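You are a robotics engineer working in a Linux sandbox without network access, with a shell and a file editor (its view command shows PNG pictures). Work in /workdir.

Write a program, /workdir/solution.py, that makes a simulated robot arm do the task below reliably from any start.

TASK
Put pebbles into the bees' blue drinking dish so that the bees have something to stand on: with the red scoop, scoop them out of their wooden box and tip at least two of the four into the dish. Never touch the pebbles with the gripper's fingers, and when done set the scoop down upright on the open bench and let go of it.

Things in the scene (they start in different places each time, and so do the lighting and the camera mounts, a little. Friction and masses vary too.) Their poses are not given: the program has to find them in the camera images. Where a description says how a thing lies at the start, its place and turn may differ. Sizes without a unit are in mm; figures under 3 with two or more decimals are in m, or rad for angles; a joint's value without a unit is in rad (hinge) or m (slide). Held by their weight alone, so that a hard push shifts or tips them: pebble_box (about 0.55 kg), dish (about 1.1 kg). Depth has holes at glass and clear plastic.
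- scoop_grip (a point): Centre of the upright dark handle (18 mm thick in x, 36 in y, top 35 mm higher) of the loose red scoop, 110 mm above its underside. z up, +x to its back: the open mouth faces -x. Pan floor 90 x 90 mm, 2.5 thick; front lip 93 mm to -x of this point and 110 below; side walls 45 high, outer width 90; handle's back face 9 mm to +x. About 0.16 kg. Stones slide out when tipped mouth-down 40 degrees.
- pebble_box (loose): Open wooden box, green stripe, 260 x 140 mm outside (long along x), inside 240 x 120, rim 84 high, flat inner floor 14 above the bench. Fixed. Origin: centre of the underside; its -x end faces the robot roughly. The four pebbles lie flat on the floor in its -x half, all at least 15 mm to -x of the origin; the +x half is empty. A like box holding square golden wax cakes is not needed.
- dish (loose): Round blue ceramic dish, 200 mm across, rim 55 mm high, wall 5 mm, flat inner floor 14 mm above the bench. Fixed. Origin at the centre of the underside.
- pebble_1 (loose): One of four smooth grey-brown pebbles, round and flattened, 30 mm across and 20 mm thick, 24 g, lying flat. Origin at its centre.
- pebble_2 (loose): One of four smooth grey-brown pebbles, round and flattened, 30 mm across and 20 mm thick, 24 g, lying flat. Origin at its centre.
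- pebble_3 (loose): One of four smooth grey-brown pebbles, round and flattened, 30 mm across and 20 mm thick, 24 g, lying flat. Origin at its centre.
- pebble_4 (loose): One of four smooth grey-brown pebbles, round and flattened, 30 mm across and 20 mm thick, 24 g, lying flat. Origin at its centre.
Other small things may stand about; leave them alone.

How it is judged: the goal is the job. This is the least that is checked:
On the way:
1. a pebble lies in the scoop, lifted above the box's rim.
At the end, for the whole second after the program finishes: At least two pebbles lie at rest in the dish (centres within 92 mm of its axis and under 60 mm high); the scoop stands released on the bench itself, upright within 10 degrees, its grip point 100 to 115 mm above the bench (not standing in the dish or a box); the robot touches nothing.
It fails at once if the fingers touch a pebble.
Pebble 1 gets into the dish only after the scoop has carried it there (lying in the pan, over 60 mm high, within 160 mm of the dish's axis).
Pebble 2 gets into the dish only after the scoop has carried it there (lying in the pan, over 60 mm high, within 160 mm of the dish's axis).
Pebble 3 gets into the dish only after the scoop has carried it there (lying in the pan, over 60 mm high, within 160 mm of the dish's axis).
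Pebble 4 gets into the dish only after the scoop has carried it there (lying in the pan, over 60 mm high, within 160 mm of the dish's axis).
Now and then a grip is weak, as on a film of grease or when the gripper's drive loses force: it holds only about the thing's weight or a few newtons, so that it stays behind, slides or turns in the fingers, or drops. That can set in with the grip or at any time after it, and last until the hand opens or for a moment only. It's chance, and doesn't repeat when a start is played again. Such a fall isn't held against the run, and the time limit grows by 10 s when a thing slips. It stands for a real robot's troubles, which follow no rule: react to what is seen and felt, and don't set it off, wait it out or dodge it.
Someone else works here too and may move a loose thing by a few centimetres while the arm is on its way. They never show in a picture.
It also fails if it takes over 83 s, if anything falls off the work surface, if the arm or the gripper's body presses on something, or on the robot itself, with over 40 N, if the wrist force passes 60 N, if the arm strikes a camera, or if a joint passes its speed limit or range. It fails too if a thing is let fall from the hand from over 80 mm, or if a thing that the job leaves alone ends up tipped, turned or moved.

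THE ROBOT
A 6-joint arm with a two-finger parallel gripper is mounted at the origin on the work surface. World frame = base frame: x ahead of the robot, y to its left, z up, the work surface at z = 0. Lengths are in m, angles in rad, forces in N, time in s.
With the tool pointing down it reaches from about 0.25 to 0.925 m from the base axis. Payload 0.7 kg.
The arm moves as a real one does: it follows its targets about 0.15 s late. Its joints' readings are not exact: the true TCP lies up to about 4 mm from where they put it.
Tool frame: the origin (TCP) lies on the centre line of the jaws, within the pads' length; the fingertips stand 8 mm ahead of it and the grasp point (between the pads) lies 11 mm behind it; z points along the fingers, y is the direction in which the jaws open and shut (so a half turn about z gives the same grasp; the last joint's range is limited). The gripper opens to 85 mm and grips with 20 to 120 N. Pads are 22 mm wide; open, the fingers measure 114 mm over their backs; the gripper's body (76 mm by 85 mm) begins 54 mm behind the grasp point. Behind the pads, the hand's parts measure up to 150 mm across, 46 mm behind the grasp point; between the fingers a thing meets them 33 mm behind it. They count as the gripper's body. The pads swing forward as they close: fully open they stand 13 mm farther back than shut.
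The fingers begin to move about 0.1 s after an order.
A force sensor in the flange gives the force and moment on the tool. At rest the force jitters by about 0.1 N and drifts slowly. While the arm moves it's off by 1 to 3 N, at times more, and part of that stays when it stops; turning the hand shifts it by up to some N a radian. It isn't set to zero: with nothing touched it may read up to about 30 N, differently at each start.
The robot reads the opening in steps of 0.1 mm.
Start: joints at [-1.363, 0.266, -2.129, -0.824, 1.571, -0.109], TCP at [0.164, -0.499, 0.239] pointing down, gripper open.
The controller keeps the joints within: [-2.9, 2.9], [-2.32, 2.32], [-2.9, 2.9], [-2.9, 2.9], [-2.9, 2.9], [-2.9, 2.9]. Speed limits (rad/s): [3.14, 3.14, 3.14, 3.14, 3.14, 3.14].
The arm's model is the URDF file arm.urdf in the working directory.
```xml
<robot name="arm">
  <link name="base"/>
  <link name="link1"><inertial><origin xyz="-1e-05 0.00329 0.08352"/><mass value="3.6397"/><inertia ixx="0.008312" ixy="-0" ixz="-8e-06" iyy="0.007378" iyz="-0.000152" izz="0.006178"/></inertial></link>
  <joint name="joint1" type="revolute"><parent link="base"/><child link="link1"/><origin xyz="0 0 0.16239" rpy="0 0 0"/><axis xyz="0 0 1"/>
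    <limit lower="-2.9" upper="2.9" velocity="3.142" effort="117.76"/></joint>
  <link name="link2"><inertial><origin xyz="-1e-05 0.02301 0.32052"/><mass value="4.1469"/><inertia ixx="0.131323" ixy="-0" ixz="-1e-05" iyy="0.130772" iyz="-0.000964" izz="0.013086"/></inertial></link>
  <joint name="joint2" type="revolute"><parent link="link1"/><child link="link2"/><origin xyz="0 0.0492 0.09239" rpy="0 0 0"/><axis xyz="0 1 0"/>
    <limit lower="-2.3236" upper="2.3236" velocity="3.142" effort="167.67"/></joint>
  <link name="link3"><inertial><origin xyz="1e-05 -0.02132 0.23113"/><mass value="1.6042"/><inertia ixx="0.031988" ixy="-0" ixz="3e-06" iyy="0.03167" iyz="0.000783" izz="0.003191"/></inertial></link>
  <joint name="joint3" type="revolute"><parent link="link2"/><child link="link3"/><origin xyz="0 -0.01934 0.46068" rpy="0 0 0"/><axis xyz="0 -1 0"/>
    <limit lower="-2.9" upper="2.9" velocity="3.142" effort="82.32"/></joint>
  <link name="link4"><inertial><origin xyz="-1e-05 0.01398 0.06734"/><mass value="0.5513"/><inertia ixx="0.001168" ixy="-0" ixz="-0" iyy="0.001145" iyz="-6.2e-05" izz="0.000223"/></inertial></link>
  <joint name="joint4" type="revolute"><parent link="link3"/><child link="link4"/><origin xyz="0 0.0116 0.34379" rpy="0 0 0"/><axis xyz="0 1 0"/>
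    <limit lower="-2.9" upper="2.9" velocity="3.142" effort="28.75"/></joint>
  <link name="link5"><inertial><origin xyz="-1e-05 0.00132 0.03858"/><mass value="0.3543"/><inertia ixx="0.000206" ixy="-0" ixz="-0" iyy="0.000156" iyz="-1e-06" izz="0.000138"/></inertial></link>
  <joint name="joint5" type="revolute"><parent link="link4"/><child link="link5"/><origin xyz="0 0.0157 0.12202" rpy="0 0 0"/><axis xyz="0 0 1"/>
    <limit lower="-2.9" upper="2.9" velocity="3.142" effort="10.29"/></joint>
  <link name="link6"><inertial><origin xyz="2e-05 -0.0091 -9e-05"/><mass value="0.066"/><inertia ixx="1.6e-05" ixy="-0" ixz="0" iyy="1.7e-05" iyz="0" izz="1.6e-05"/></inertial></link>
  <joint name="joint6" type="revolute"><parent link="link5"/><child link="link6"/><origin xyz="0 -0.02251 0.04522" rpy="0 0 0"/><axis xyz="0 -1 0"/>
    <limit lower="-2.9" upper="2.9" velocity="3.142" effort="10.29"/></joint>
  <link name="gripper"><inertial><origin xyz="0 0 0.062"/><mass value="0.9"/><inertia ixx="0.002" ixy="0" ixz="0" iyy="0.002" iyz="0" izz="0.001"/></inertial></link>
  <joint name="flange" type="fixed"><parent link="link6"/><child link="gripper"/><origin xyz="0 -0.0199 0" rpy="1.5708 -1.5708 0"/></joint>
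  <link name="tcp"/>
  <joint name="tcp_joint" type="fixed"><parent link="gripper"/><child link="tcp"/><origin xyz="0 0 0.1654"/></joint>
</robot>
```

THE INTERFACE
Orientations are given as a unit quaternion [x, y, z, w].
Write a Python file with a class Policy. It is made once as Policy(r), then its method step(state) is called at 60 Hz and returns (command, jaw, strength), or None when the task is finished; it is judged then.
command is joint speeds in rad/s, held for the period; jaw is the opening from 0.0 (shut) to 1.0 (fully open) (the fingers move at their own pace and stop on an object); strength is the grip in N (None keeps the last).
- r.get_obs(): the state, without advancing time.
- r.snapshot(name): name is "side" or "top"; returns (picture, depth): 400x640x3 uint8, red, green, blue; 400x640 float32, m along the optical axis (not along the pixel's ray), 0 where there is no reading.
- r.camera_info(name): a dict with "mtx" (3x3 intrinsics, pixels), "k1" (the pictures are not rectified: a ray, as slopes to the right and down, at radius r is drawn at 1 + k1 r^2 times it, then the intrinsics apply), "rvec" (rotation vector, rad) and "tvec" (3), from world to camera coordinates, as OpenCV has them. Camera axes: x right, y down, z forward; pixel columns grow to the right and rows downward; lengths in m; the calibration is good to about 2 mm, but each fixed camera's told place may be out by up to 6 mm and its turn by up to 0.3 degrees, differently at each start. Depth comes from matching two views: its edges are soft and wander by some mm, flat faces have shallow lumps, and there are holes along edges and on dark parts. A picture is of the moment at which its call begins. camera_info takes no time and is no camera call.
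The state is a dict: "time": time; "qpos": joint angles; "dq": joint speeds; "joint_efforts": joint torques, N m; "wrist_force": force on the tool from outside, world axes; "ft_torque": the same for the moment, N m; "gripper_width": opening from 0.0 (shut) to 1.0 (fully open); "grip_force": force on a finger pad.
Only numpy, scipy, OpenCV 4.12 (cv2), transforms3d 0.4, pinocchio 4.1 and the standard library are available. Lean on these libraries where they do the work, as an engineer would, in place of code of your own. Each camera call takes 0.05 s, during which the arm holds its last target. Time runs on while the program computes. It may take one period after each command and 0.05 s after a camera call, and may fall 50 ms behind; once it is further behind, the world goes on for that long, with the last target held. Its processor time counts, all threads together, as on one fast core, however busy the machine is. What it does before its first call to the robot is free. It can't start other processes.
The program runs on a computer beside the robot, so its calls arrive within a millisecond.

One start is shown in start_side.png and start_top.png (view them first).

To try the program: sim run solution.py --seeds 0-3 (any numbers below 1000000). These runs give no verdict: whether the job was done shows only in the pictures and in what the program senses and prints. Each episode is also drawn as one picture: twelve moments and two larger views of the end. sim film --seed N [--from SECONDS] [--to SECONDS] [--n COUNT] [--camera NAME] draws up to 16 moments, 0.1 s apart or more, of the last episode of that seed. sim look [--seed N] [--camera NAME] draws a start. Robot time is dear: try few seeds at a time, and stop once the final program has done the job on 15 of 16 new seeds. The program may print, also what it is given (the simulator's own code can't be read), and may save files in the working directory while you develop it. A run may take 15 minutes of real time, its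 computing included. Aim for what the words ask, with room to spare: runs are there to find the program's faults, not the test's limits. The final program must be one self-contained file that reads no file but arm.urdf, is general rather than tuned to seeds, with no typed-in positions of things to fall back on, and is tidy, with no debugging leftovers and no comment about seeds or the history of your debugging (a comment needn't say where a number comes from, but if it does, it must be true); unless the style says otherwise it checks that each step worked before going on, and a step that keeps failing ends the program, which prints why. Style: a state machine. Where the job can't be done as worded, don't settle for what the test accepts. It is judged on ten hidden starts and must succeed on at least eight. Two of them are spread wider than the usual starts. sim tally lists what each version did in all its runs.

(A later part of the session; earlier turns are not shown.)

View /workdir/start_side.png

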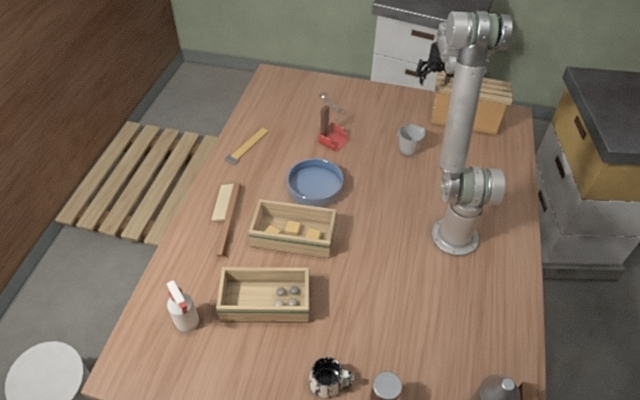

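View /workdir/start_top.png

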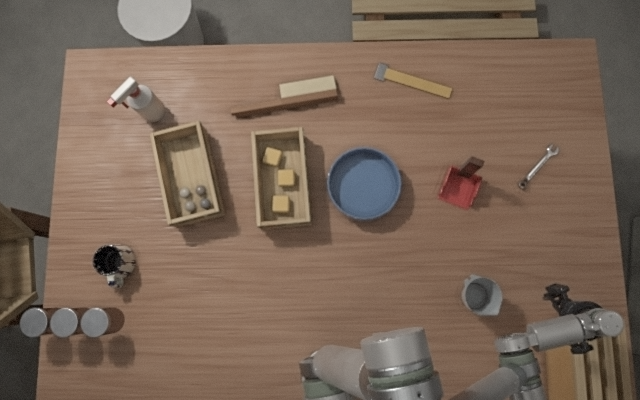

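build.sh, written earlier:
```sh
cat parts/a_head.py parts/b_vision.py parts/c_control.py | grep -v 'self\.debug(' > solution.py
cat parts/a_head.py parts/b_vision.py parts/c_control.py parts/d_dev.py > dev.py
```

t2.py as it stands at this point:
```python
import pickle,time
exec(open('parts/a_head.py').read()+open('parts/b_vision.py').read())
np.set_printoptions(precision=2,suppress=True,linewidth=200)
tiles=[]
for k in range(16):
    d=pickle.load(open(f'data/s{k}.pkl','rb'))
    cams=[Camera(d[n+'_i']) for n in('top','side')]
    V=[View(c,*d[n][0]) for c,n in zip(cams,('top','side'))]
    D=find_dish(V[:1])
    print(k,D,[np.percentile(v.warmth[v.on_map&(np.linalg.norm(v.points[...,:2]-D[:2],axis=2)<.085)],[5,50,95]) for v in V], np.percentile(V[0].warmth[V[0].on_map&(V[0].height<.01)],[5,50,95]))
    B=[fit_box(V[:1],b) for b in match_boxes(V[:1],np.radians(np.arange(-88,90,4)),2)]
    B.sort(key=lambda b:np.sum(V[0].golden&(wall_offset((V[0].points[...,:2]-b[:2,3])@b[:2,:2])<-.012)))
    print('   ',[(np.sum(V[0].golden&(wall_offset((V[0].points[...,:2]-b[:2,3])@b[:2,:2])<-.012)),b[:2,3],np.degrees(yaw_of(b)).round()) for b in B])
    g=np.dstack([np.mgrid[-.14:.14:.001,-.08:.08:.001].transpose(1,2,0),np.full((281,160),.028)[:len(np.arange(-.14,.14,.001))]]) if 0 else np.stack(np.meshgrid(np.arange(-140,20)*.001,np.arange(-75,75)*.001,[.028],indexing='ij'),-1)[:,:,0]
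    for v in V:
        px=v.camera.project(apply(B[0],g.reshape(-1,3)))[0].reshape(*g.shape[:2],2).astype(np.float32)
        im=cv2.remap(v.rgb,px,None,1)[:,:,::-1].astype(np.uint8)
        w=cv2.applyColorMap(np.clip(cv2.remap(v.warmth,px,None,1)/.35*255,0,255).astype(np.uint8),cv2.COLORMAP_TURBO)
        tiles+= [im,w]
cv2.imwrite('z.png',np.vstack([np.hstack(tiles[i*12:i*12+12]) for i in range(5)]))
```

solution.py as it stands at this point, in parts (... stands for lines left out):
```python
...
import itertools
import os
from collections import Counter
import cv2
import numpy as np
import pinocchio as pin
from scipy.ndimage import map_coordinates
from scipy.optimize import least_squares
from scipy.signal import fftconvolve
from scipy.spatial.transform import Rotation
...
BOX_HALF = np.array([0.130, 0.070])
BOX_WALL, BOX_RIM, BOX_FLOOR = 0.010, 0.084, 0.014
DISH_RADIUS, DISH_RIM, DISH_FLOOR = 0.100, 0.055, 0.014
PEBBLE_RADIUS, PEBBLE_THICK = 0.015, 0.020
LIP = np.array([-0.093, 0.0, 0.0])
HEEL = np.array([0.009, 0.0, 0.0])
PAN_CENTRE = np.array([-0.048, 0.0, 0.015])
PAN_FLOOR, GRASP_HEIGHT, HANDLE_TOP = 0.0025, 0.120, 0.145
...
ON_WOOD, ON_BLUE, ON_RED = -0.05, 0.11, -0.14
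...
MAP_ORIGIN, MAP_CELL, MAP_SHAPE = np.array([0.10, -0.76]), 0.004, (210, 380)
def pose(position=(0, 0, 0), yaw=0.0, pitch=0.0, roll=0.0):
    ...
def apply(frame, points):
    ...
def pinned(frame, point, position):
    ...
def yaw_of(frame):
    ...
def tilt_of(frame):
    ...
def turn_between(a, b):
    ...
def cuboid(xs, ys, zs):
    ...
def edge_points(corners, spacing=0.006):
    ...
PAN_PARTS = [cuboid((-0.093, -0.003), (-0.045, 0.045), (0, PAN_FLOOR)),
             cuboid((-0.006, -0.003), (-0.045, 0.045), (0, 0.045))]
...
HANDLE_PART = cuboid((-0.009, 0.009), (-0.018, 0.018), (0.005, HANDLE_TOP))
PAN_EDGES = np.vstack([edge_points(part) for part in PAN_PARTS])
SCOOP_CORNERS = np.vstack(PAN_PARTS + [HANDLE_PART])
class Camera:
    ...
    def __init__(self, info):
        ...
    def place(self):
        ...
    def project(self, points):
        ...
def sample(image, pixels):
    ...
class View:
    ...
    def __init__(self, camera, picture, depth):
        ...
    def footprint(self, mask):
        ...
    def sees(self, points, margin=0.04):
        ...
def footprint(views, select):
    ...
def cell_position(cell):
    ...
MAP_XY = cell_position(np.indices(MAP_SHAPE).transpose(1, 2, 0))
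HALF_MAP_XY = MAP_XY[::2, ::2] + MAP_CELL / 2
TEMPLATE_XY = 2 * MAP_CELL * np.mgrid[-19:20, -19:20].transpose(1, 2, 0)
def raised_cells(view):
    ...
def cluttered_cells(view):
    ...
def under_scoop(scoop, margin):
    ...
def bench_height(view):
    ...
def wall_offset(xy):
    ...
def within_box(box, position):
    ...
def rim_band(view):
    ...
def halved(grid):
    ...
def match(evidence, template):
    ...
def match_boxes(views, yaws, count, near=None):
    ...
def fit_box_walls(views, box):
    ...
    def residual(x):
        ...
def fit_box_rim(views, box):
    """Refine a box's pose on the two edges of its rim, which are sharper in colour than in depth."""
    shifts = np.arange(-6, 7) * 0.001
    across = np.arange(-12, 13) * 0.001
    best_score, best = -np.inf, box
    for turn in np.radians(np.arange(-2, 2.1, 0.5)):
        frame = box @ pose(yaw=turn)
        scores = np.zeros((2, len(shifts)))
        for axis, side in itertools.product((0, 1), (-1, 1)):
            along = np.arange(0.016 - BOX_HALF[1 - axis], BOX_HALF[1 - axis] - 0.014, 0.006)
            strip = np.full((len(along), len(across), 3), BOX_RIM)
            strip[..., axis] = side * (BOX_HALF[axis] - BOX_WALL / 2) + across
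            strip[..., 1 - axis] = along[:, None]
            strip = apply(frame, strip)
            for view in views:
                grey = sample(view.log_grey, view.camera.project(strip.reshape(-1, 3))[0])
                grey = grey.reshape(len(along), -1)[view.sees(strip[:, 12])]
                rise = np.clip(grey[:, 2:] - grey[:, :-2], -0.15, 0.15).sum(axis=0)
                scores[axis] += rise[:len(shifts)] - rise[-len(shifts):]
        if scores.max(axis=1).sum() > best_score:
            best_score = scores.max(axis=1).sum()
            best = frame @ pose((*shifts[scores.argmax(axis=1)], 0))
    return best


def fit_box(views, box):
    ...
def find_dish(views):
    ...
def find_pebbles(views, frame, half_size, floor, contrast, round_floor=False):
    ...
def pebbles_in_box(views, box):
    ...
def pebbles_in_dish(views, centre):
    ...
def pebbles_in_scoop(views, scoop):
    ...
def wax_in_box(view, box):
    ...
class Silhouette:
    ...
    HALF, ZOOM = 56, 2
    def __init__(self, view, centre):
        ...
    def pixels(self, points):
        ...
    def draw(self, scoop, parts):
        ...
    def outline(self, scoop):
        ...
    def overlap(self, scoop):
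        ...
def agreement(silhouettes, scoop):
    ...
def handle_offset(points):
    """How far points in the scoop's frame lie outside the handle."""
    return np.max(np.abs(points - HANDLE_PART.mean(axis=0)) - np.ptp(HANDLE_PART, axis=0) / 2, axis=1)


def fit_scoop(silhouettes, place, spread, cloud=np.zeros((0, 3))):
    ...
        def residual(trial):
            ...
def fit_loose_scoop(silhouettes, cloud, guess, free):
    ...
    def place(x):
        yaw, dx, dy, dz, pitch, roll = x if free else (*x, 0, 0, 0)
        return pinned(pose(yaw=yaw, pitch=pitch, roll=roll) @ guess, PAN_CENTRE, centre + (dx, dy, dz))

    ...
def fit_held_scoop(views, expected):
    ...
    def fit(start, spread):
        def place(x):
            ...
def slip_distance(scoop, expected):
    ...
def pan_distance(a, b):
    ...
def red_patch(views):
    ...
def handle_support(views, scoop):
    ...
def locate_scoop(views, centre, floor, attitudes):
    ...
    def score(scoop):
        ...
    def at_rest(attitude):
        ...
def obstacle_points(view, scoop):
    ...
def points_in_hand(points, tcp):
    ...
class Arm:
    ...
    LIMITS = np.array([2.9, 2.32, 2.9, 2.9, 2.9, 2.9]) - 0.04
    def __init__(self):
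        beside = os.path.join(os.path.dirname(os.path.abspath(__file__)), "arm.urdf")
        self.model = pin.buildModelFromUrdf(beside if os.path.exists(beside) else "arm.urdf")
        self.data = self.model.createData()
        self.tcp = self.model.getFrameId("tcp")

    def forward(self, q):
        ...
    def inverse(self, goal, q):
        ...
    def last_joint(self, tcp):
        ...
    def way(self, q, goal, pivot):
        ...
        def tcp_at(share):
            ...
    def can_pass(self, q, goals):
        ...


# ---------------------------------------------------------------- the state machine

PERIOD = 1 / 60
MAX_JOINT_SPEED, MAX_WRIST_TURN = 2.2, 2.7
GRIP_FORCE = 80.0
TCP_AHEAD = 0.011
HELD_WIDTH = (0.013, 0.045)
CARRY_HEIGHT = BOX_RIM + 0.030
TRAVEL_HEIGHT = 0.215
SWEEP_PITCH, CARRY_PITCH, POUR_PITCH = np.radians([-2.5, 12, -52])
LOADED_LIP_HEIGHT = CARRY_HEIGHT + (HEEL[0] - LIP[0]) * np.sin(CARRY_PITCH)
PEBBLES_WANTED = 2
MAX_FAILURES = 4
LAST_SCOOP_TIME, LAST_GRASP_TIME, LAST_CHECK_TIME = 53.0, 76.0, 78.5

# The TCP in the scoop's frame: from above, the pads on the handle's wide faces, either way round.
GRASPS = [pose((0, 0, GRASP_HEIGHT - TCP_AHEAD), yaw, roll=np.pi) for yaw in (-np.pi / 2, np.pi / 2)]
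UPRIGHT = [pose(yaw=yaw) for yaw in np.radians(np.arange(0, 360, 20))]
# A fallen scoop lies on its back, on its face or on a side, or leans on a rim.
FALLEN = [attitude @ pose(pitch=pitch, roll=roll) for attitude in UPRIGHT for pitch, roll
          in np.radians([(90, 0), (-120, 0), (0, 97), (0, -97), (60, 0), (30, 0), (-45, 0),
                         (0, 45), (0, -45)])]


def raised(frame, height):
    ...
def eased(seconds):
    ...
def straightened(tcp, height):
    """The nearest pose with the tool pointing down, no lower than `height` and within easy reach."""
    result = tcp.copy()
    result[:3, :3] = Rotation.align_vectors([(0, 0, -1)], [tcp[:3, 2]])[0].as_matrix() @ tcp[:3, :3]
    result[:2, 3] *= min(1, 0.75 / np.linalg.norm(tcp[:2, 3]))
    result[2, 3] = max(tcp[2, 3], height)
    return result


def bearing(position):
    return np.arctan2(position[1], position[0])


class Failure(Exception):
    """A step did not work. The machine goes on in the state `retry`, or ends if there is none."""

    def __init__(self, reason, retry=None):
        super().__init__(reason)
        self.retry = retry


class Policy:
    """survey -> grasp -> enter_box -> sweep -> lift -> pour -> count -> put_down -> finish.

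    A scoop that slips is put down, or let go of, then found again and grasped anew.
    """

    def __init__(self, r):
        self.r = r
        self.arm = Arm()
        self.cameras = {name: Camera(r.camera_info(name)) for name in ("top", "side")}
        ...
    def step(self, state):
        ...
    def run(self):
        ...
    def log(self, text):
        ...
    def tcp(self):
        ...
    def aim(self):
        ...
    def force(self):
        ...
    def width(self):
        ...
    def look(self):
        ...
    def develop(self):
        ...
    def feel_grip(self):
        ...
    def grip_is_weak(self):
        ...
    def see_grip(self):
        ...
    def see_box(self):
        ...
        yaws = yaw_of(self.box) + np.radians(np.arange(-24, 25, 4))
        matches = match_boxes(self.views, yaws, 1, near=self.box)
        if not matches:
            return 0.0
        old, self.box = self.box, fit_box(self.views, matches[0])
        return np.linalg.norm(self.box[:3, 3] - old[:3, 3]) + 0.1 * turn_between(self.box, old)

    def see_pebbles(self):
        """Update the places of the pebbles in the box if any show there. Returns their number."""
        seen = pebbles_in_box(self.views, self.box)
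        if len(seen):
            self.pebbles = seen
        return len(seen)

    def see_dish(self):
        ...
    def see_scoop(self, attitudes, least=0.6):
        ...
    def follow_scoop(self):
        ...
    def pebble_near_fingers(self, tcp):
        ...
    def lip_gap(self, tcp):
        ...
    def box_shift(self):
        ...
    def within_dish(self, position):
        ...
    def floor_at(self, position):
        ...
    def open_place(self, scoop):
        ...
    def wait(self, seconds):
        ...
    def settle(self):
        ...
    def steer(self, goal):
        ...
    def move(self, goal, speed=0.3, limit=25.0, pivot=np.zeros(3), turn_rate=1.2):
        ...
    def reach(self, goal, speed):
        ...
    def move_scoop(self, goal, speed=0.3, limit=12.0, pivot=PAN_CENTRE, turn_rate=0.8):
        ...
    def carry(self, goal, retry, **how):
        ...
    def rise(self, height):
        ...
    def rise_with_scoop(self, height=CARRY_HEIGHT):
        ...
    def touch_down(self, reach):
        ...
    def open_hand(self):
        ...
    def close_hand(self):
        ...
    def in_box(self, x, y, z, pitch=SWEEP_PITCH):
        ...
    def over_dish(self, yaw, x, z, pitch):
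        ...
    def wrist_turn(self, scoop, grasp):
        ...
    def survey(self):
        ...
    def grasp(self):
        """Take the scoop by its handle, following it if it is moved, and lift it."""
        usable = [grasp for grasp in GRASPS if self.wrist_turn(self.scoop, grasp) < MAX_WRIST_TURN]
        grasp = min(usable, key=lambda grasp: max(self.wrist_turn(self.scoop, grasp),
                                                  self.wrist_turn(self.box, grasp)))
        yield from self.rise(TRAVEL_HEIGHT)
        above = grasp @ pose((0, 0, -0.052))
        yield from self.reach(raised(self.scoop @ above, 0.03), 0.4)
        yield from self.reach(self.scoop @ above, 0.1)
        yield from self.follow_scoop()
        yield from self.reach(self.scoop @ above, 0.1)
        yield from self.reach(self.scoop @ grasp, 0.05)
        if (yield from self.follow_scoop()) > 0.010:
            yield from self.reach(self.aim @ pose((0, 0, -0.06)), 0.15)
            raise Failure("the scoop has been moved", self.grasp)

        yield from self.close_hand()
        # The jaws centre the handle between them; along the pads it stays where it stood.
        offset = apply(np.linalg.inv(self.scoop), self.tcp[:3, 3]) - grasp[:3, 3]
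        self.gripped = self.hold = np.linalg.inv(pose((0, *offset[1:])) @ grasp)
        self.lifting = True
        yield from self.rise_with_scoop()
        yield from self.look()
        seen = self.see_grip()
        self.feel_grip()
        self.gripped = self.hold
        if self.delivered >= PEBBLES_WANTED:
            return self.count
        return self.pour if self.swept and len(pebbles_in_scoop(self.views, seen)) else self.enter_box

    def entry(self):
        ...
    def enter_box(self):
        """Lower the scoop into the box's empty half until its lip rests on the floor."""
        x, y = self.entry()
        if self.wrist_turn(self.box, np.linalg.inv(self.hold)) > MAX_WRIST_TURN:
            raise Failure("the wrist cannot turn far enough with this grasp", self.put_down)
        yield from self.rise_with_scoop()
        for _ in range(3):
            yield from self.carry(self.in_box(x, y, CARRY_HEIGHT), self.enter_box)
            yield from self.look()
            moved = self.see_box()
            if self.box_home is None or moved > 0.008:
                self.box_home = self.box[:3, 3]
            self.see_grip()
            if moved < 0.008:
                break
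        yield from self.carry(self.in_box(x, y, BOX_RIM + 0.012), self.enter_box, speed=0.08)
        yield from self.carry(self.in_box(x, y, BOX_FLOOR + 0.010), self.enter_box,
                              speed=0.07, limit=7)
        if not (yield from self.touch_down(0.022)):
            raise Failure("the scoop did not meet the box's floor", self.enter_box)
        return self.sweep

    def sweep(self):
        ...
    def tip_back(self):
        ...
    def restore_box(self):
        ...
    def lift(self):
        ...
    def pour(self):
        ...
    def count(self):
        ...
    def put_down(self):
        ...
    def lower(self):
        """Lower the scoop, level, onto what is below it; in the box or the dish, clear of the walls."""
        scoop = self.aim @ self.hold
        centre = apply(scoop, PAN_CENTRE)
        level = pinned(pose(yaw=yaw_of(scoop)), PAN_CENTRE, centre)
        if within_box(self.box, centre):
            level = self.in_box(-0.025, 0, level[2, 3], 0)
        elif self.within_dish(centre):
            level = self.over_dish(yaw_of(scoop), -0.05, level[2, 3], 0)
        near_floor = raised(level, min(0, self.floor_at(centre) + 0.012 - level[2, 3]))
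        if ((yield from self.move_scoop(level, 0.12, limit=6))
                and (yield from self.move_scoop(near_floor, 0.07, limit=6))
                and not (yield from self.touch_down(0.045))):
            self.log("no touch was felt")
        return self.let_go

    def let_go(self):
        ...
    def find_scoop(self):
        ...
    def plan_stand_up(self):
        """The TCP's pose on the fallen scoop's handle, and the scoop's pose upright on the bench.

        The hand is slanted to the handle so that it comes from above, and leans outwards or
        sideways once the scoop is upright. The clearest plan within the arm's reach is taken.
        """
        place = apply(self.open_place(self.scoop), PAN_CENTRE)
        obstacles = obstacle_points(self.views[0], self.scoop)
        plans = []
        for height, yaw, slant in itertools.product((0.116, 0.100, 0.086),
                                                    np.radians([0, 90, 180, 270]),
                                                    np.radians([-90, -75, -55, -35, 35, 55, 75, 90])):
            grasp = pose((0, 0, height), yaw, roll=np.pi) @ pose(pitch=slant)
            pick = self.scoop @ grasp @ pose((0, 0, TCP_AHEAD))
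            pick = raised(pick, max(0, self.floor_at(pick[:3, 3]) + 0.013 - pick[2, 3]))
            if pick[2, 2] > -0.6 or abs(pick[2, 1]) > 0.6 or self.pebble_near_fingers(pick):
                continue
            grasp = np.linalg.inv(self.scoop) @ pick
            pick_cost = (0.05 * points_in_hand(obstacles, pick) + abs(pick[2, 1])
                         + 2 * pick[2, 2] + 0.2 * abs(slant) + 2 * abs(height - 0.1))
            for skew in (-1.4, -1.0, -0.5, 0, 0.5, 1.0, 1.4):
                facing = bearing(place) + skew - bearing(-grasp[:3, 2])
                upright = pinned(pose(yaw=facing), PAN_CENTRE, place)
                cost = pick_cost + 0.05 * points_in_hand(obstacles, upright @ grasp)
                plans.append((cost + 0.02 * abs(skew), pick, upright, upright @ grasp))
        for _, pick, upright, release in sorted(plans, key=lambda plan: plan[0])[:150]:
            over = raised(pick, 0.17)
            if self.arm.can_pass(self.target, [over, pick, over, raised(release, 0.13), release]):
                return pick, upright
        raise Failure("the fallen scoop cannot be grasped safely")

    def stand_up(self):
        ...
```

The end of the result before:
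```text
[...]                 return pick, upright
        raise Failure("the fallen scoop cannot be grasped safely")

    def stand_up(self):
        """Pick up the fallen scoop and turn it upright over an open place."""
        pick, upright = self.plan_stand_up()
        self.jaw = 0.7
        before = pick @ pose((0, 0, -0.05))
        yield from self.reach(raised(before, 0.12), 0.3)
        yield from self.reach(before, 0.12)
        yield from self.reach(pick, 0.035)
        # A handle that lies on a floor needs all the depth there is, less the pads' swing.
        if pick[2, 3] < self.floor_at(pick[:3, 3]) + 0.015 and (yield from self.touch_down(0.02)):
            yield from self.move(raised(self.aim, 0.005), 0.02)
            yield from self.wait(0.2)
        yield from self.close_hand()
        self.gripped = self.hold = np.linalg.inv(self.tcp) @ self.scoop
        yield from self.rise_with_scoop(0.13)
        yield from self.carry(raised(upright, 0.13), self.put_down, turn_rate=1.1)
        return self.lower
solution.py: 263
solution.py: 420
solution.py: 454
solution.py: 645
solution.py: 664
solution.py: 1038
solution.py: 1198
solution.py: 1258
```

```bash
cd /workdir; python - <<'E'
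def edit(f,pairs):
    s=open(f).read()
    for a,b in pairs:
        assert a in s,a
        s=s.replace(a,b)
    open(f,'w').write(s)
edit('parts/a_head.py',[("import os\n","")])
edit('parts/b_vision.py',[
('''"""Refine a box's pose on the two edges of its rim, which are sharper in colour than in depth."""''','''"""Refine a box's pose on its rim's two edges, which are sharper in colour than in depth."""'''),
("    return np.max(np.abs(points - HANDLE_PART.mean(axis=0)) - np.ptp(HANDLE_PART, axis=0) / 2, axis=1)","    half_size = np.ptp(HANDLE_PART, axis=0) / 2\n    return np.max(np.abs(points - HANDLE_PART.mean(axis=0)) - half_size, axis=1)"),
("        return pinned(pose(yaw=yaw, pitch=pitch, roll=roll) @ guess, PAN_CENTRE, centre + (dx, dy, dz))","        turned = pose(yaw=yaw, pitch=pitch, roll=roll) @ guess\n        return pinned(turned, PAN_CENTRE, centre + (dx, dy, dz))"),
])
edit('parts/c_control.py',[
('''        beside = os.path.join(os.path.dirname(os.path.abspath(__file__)), "arm.urdf")
        self.model = pin.buildModelFromUrdf(beside if os.path.exists(beside) else "arm.urdf")''','''        self.model = pin.buildModelFromUrdf("arm.urdf")'''),
("yaw, roll=np.pi) for yaw in (-np.pi / 2, np.pi / 2)]","yaw, roll=np.pi)\n          for yaw in (-np.pi / 2, np.pi / 2)]"),
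("The nearest pose with the tool pointing down, no lower than `height` and within easy reach.","The nearest pose that points down, no lower than `height` and within easy reach."),
("        return self.pour if self.swept and len(pebbles_in_scoop(self.views, seen)) else self.enter_box","        loaded = self.swept and len(pebbles_in_scoop(self.views, seen))\n        return self.pour if loaded else self.enter_box"),
("Lower the scoop, level, onto what is below it; in the box or the dish, clear of the walls.","Lower the scoop, level, onto what is below it, clear of the box's or dish's walls."),
('''        for height, yaw, slant in itertools.product((0.116, 0.100, 0.086),
                                                    np.radians([0, 90, 180, 270]),
                                                    np.radians([-90, -75, -55, -35, 35, 55, 75, 90])):''','''        yaws = np.radians([0, 90, 180, 270])
        slants = np.radians([-90, -75, -55, -35, 35, 55, 75, 90])
        for height, yaw, slant in itertools.product((0.116, 0.100, 0.086), yaws, slants):'''),
('''    """survey -> grasp -> enter_box -> sweep -> lift -> pour -> count -> put_down -> finish.

    A scoop that slips is put down, or let go of, then found again and grasped anew.
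''','''    """The states of a run without trouble are, in this order:

        survey, grasp, enter_box, sweep, tip_back, restore_box, lift, pour, count,
        put_down, lower, let_go, find_scoop.

    With too few pebbles, count leads back to enter_box. A scoop that slips is lowered and let
    go of; find_scoop then leads back to grasp, by way of stand_up if the scoop has fallen over.
'''),
('''            moved = self.see_box()
            self.debug(f"box moved {moved*1e3:.1f}")
            if self.box_home is None or moved > 0.008:
                self.box_home = self.box[:3, 3]
            self.see_grip()
''','''            moved = self.follow_box()
            self.see_grip()
'''),
('''                              speed=0.07, limit=7)
        if not''','''                              speed=0.07, limit=7)
        yield from self.look()
        if self.follow_box() > 0.008:
            raise Failure("the box has been moved", self.enter_box)
        if not'''),
('''    def see_pebbles(self):''','''    def follow_box(self):
        """See whether someone else has moved the box; if so, it belongs where it now stands."""
        moved = self.see_box()
        self.debug(f"box moved {moved*1e3:.1f}")
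        if self.box_home is None or moved > 0.008:
            self.box_home = self.box[:3, 3]
        return moved

    def see_pebbles(self):'''),
("TCP_AHEAD = 0.011\n","TCP_AHEAD = 0.011       # of the point between the pads\n"),
("LAST_SCOOP_TIME, LAST","# After these times, the step in question would not leave enough of the 83 s for the rest.\nLAST_SCOOP_TIME, LAST"),
])
E
sh build.sh; awk 'length>100{print FILENAME": "FNR}' solution.py; grep -n -i 'debug\|seed' solution.py; time sim run solution.py --seeds 100-115 > run5.txt; grep -v -e ' s  [a-z_]*$' -e 'printed' run5.txt | cut -c1-190; sim tally | tail -3
```

```text
seed 100: ran (33.57 s, 0.7 s of it while the program computed)
  peaks (forces smoothed over 0.04 s; joint_speed as a share of its limit): {'wrist_N': 12.3, 'joint_speed': 0.42}
     16.2 s  3 pebbles seen in the scoop
     25.8 s  4 pebbles seen in the dish
     32.2 s  done: 4 pebbles are in the dish, the scoop is on the bench
seed 101: ran (35.15 s, 0.57 s of it while the program computed)
  peaks (forces smoothed over 0.04 s; joint_speed as a share of its limit): {'wrist_N': 12.46, 'joint_speed': 0.52}
     16.8 s  3 pebbles seen in the scoop
     26.9 s  4 pebbles seen in the dish
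     33.7 s  done: 4 pebbles are in the dish, the scoop is on the bench
seed 102: ran (47.68 s, 0.98 s of it while the program computed)
  peaks (forces smoothed over 0.04 s; joint_speed as a share of its limit): {'wrist_N': 12.09, 'joint_speed': 0.59}; upsets: ['scoop was moved 26 mm at 1.6 s']
     19.5 s  0 pebbles seen in the scoop
     19.5 s  lift failed: too few pebbles came up
     21.1 s  0 pebbles seen in the dish
     30.8 s  3 pebbles seen in the scoop
     39.3 s  3 pebbles seen in the dish
     46.3 s  done: 3 pebbles are in the dish, the scoop is on the bench
seed 103: ran (49.58 s, 0.66 s of it while the program computed)
  peaks (forces smoothed over 0.04 s; joint_speed as a share of its limit): {'wrist_N': 12.98, 'joint_speed': 0.45}; upsets: ['scoop was moved 18 mm at 1.8 s']
     19.4 s  1 pebbles seen in the scoop
     19.4 s  lift failed: too few pebbles came up
     21.3 s  0 pebbles seen in the dish
     32.7 s  3 pebbles seen in the scoop
     41.4 s  3 pebbles seen in the dish
     48.1 s  done: 3 pebbles are in the dish, the scoop is on the bench
seed 104: ran (36.02 s, 0.62 s of it while the program computed)
  peaks (forces smoothed over 0.04 s; joint_speed as a share of its limit): {'wrist_N': 12.92, 'joint_speed': 0.41}
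     18.6 s  3 pebbles seen in the scoop
     28.1 s  3 pebbles seen in the dish
     34.6 s  done: 3 pebbles are in the dish, the scoop is on the bench
seed 105: ran (35.84 s, 0.94 s of it while the program computed)
  peaks (forces smoothed over 0.04 s; joint_speed as a share of its limit): {'wrist_N': 12.28, 'joint_speed': 0.66}; upsets: ['scoop was moved 29 mm at 2.7 s']
     18.8 s  3 pebbles seen in the scoop
     27.8 s  4 pebbles seen in the dish
     34.4 s  done: 4 pebbles are in the dish, the scoop is on the bench
seed 106: ran (35.97 s, 0.62 s of it while the program computed)
  peaks (forces smoothed over 0.04 s; joint_speed as a share of its limit): {'wrist_N': 12.58, 'joint_speed': 0.41}
     18.3 s  4 pebbles seen in the scoop
     28.0 s  4 pebbles seen in the dish
     34.7 s  done: 4 pebbles are in the dish, the scoop is on the bench
seed 107: ran (57.07 s, 1.43 s of it while the program computed)
  peaks (forces smoothed over 0.04 s; joint_speed as a share of its limit): {'wrist_N': 12.03, 'joint_speed': 0.43}
      5.4 s  grasp failed: the grip is weak
     16.1 s  grasp failed: the grip is weak
     38.0 s  3 pebbles seen in the scoop
     48.2 s  4 pebbles seen in the dish
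     55.6 s  done: 4 pebbles are in the dish, the scoop is on the bench
seed 108: ran (47.43 s, 2.17 s of it while the program computed)
  peaks (forces smoothed over 0.04 s; joint_speed as a share of its limit): {'wrist_N': 10.31, 'joint_speed': 0.63}; upsets: ['scoop was moved 27 mm at 1.3 s']
     15.8 s  lift failed: the grip is weak
     38.9 s  4 pebbles seen in the dish
     46.0 s  done: 4 pebbles are in the dish, the scoop is on the bench
seed 109: ran (37.03 s, 1.06 s of it while the program computed)
  peaks (forces smoothed over 0.04 s; joint_speed as a share of its limit): {'wrist_N': 12.26, 'joint_speed': 0.46}
     18.3 s  3 pebbles seen in the scoop
     28.2 s  4 pebbles seen in the dish
     35.6 s  done: 4 pebbles are in the dish, the scoop is on the bench
seed 110: ran (46.74 s, 0.88 s of it while the program computed)
  peaks (forces smoothed over 0.04 s; joint_speed as a share of its limit): {'wrist_N': 12.3, 'joint_speed': 0.52}
      5.4 s  grasp failed: the grip is weak
     28.4 s  1 pebbles seen in the scoop
     28.4 s  lift failed: too few pebbles came up
     29.9 s  0 pebbles seen in the dish
     38.9 s  4 pebbles seen in the dish
     45.3 s  done: 4 pebbles are in the dish, the scoop is on the bench
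seed 111: ran (34.02 s, 0.53 s of it while the program computed)
  peaks (forces smoothed over 0.04 s; joint_speed as a share of its limit): {'wrist_N': 12.43, 'joint_speed': 0.47}
     16.4 s  3 pebbles seen in the scoop
     25.7 s  4 pebbles seen in the dish
     32.6 s  done: 4 pebbles are in the dish, the scoop is on the bench
seed 112: ran (34.14 s, 0.72 s of it while the program computed)
  peaks (forces smoothed over 0.04 s; joint_speed as a share of its limit): {'wrist_N': 13.31, 'joint_speed': 0.43}
     17.7 s  4 pebbles seen in the scoop
     26.3 s  4 pebbles seen in the dish
     32.8 s  done: 4 pebbles are in the dish, the scoop is on the bench
seed 113: ran (34.17 s, 0.78 s of it while the program computed)
  peaks (forces smoothed over 0.04 s; joint_speed as a share of its limit): {'wrist_N': 12.61, 'joint_speed': 0.52}
     17.3 s  3 pebbles seen in the scoop
     26.0 s  4 pebbles seen in the dish
     32.7 s  done: 4 pebbles are in the dish, the scoop is on the bench
seed 114: ran (34.71 s, 0.71 s of it while the program computed)
  peaks (forces smoothed over 0.04 s; joint_speed as a share of its limit): {'wrist_N': 12.62, 'joint_speed': 0.41}
     16.8 s  4 pebbles seen in the scoop
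     26.1 s  4 pebbles seen in the dish
     33.3 s  done: 4 pebbles are in the dish, the scoop is on the bench
seed 115: ran (82.13 s, 1.72 s of it while the program computed)
  peaks (forces smoothed over 0.04 s; joint_speed as a share of its limit): {'wrist_N': 24.55, 'joint_speed': 0.57}
     17.2 s  lift failed: the scoop has slipped in the fingers
     49.4 s  1 pebbles seen in the dish
     63.2 s  1 pebbles seen in the scoop
     73.4 s  2 pebbles seen in the dish
     80.8 s  done: 2 pebbles are in the dish, the scoop is on the bench
seed 100 drawn, picture: /workdir/pics/film_69_100.png
seed 101 drawn, picture: /workdir/pics/film_69_101.png
seed 102 drawn, picture: /workdir/pics/film_69_102.png
seed 103 drawn, picture: /workdir/pics/film_69_103.png
seed 104 drawn, picture: /workdir/pics/film_69_104.png
seed 105 drawn, picture: /workdir/pics/film_69_105.png
seed 106 drawn, picture: /workdir/pics/film_69_106.png
seed 107 drawn, picture: /workdir/pics/film_69_107.png
seed 108 drawn, picture: /workdir/pics/film_69_108.png
seed 109 drawn, picture: /workdir/pics/film_69_109.png
seed 110 drawn, picture: /workdir/pics/film_69_110.png
seed 111 drawn, picture: /workdir/pics/film_69_111.png
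seed 112 drawn, picture: /workdir/pics/film_69_112.png
seed 113 drawn, picture: /workdir/pics/film_69_113.png
seed 114 drawn, picture: /workdir/pics/film_69_114.png
seed 115 drawn, picture: /workdir/pics/film_69_115.png
16 run
version 8, dev.py: 4 runs, on seeds 7,12,14,17; peak wrist force 28 N, highest fall 75 mm, largest shift of a thing to be left alone 4 mm
version 9, dev.py: 4 runs, on seeds 10,12-14; peak wrist force 13 N, highest fall 199 mm, largest shift of a thing to be left alone 6 mm
version 10, solution.py as it stands: 16 runs, on seeds 100-115; peak wrist force 25 N, highest fall 45 mm, largest shift of a thing to be left alone 11 mm

real	18m21.591s
user	0m0.058s
sys	0m0.024s
```

```bash
cd /workdir; awk '/^seed 115:/{p=1} /drawn/{p=0} p' run5.txt | tr -s ' ' | tr '\n' '|'; echo; python - <<'E'
import cv2,numpy as np,pickle
T=[]
for s in range(100,116):
    im=cv2.imread(f'pics/film_69_{s}.png')[675:,:600][60:360]; cv2.putText(im,str(s),(5,25),0,.8,(255,255,255),2); T.append(cv2.resize(im,None,fx=.8,fy=.8,interpolation=cv2.INTER_AREA))
cv2.imwrite('z.png',np.vstack([np.hstack(T[i:i+4]) for i in range(0,16,4)]))
for k in ('31547','18871','37271','35449'):
    d=pickle.load(open(f'logs/{k}.pkl','rb'));r=d['rec']
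    print(k,[(round(t,1),int(r[np.argmax(r[:,0]>=t),3]*1e3)) for t,x in d['lines'] if x=='let_go'])
E
sim film --seed 12 --from 27.9 --to 29.4 --n 12 --camera side
```

View /workdir/z.png

View /workdir/pics/film_69_115.png

```text
seed 115: ran (82.13 s, 1.72 s of it while the program computed)| peaks (forces smoothed over 0.04 s; joint_speed as a share of its limit): {'wrist_N': 24.55, 'joint_speed': 0.57}| printed:| 0.1 s survey| 0.2 s grasp| 7.3 s enter_box| 11.7 s sweep| 14.0 s tip_back| 15.4 s restore_box| 15.8 s lift| 17.2 s lift failed: the scoop has slipped in the fingers| 17.2 s lower| 18.8 s let_go| 19.9 s find_scoop| 21.7 s stand_up| 28.9 s lower| 30.5 s let_go| 31.6 s find_scoop| 34.1 s grasp| 39.7 s pour| 47.1 s count| 49.4 s 1 pebbles seen in the dish| 49.4 s enter_box| 55.8 s sweep| 58.1 s tip_back| 59.0 s restore_box| 61.8 s lift| 63.2 s 1 pebbles seen in the scoop| 63.2 s pour| 71.1 s count| 73.4 s 2 pebbles seen in the dish| 73.4 s put_down| 73.7 s lower| 77.2 s let_go| 78.2 s find_scoop| 80.8 s done: 2 pebbles are in the dish, the scoop is on the bench|
31547 [(8.3, 232), (24.8, 96), (33.8, 160), (56.4, 122), (79.1, 108)]
18871 [(28.8, 230)]
37271 [(19.2, 221), (33.9, 109)]
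35449 [(18.2, 123), (40.5, 109)]
picture: /workdir/pics/part_6_12.png
```

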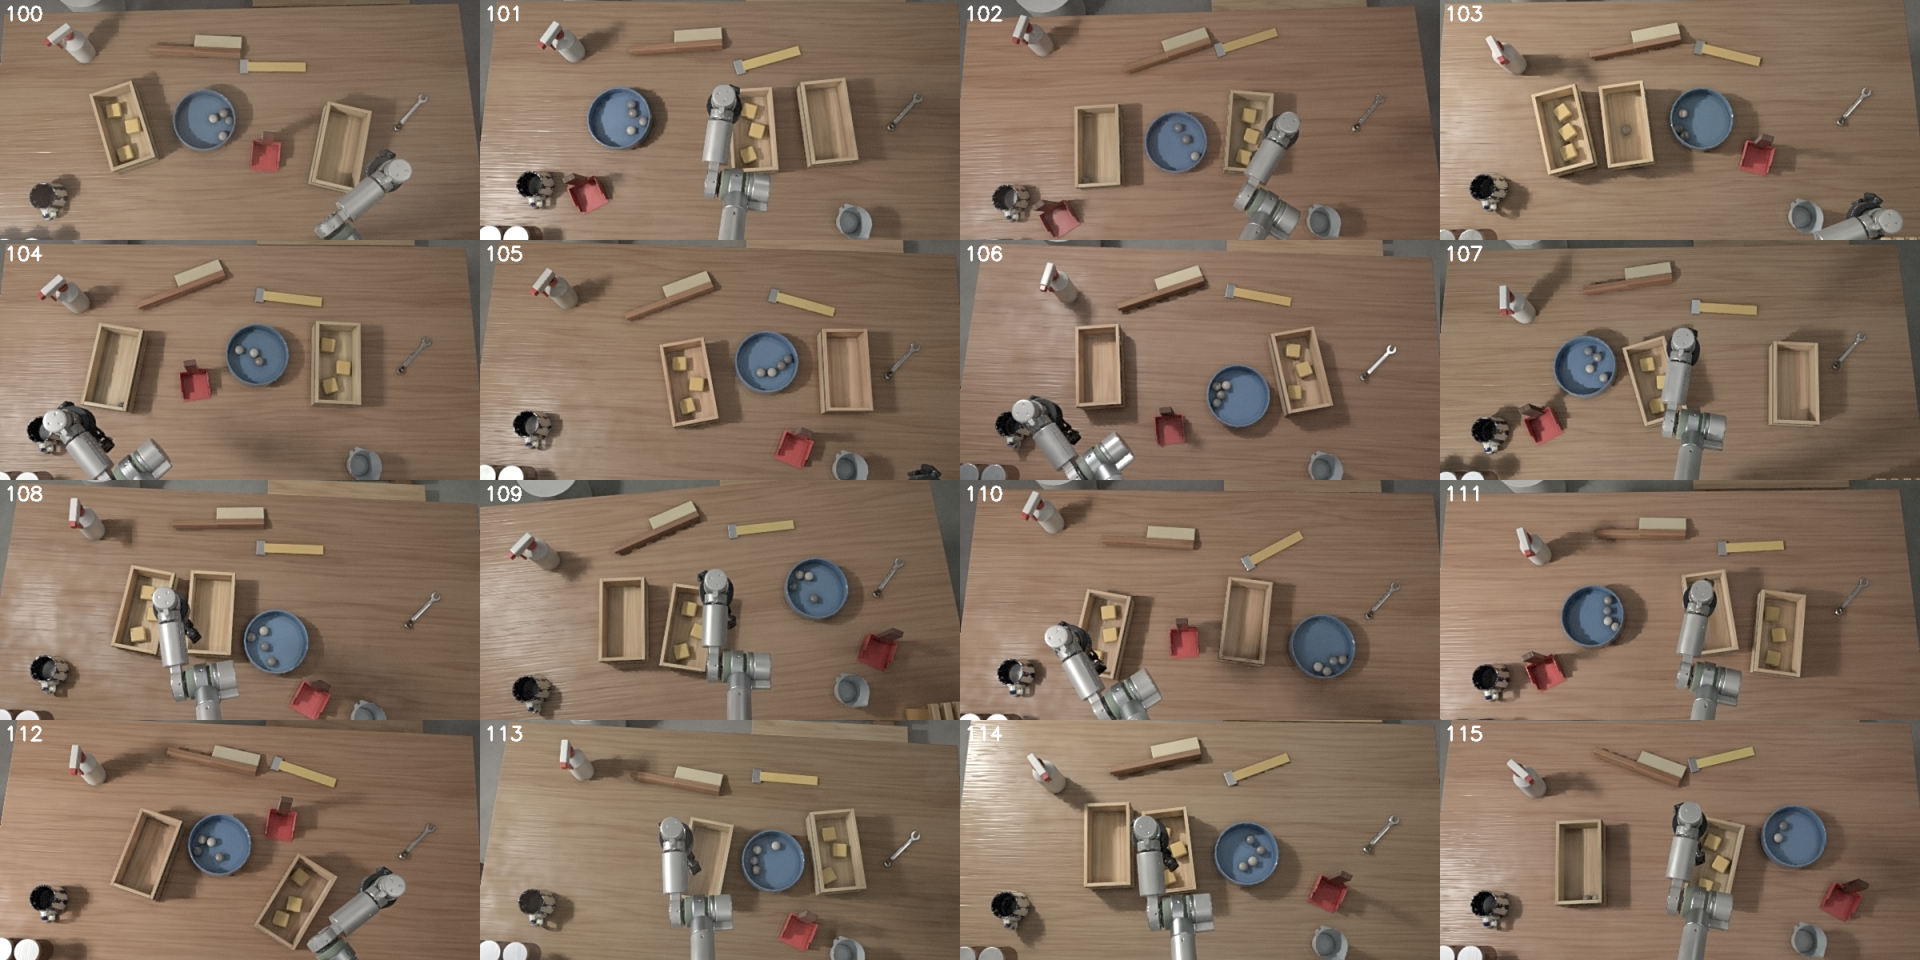

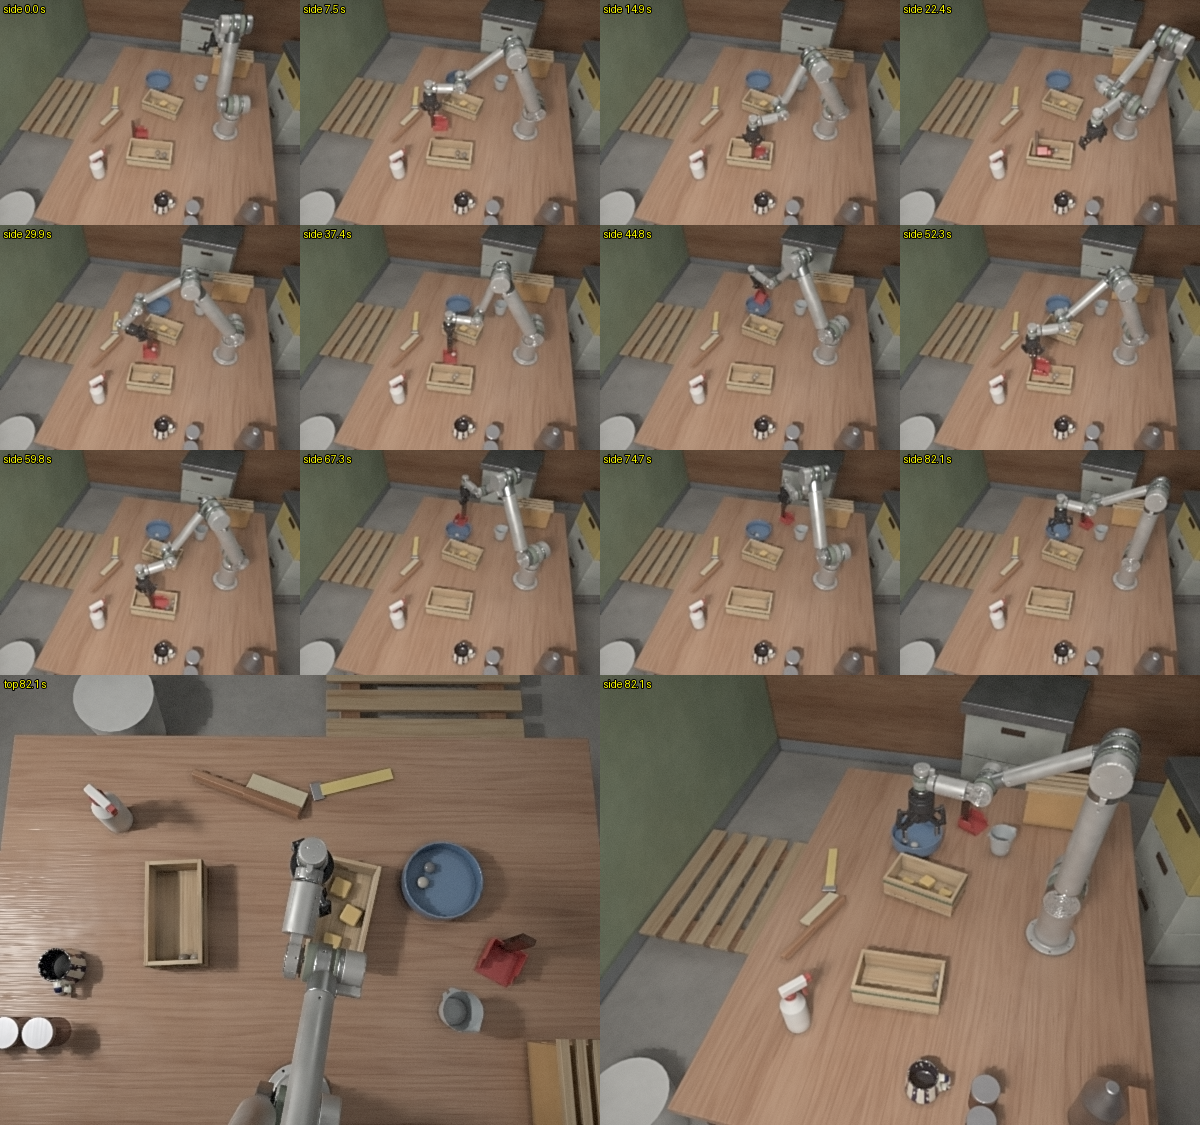

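```bash
cd /workdir; for t in 16.2 17.15 18.0 18.7 19.8; do sim film --seed 115 --from $t --to $t --n 1 --camera side; done > f.txt; cat f.txt; python - <<'E'
import cv2,numpy as np
I=[cv2.imread(l.split()[-1]) for l in open('f.txt')]; print(I[0].shape)
H,W=I[0].shape[:2]; w=H*4//3 if H*4//3<=W else W
cv2.imwrite('z.png',np.hstack([cv2.resize(i[int(H*.42):int(H*.8),int(w*.36):int(w*.64)],(380,386),interpolation=cv2.INTER_CUBIC) for i in I]))
E
```

View /workdir/z.png

```text
picture: /workdir/pics/part_7_115.png
picture: /workdir/pics/part_8_115.png
picture: /workdir/pics/part_9_115.png
picture: /workdir/pics/part_10_115.png
picture: /workdir/pics/part_11_115.png
(450, 1200, 3)
```

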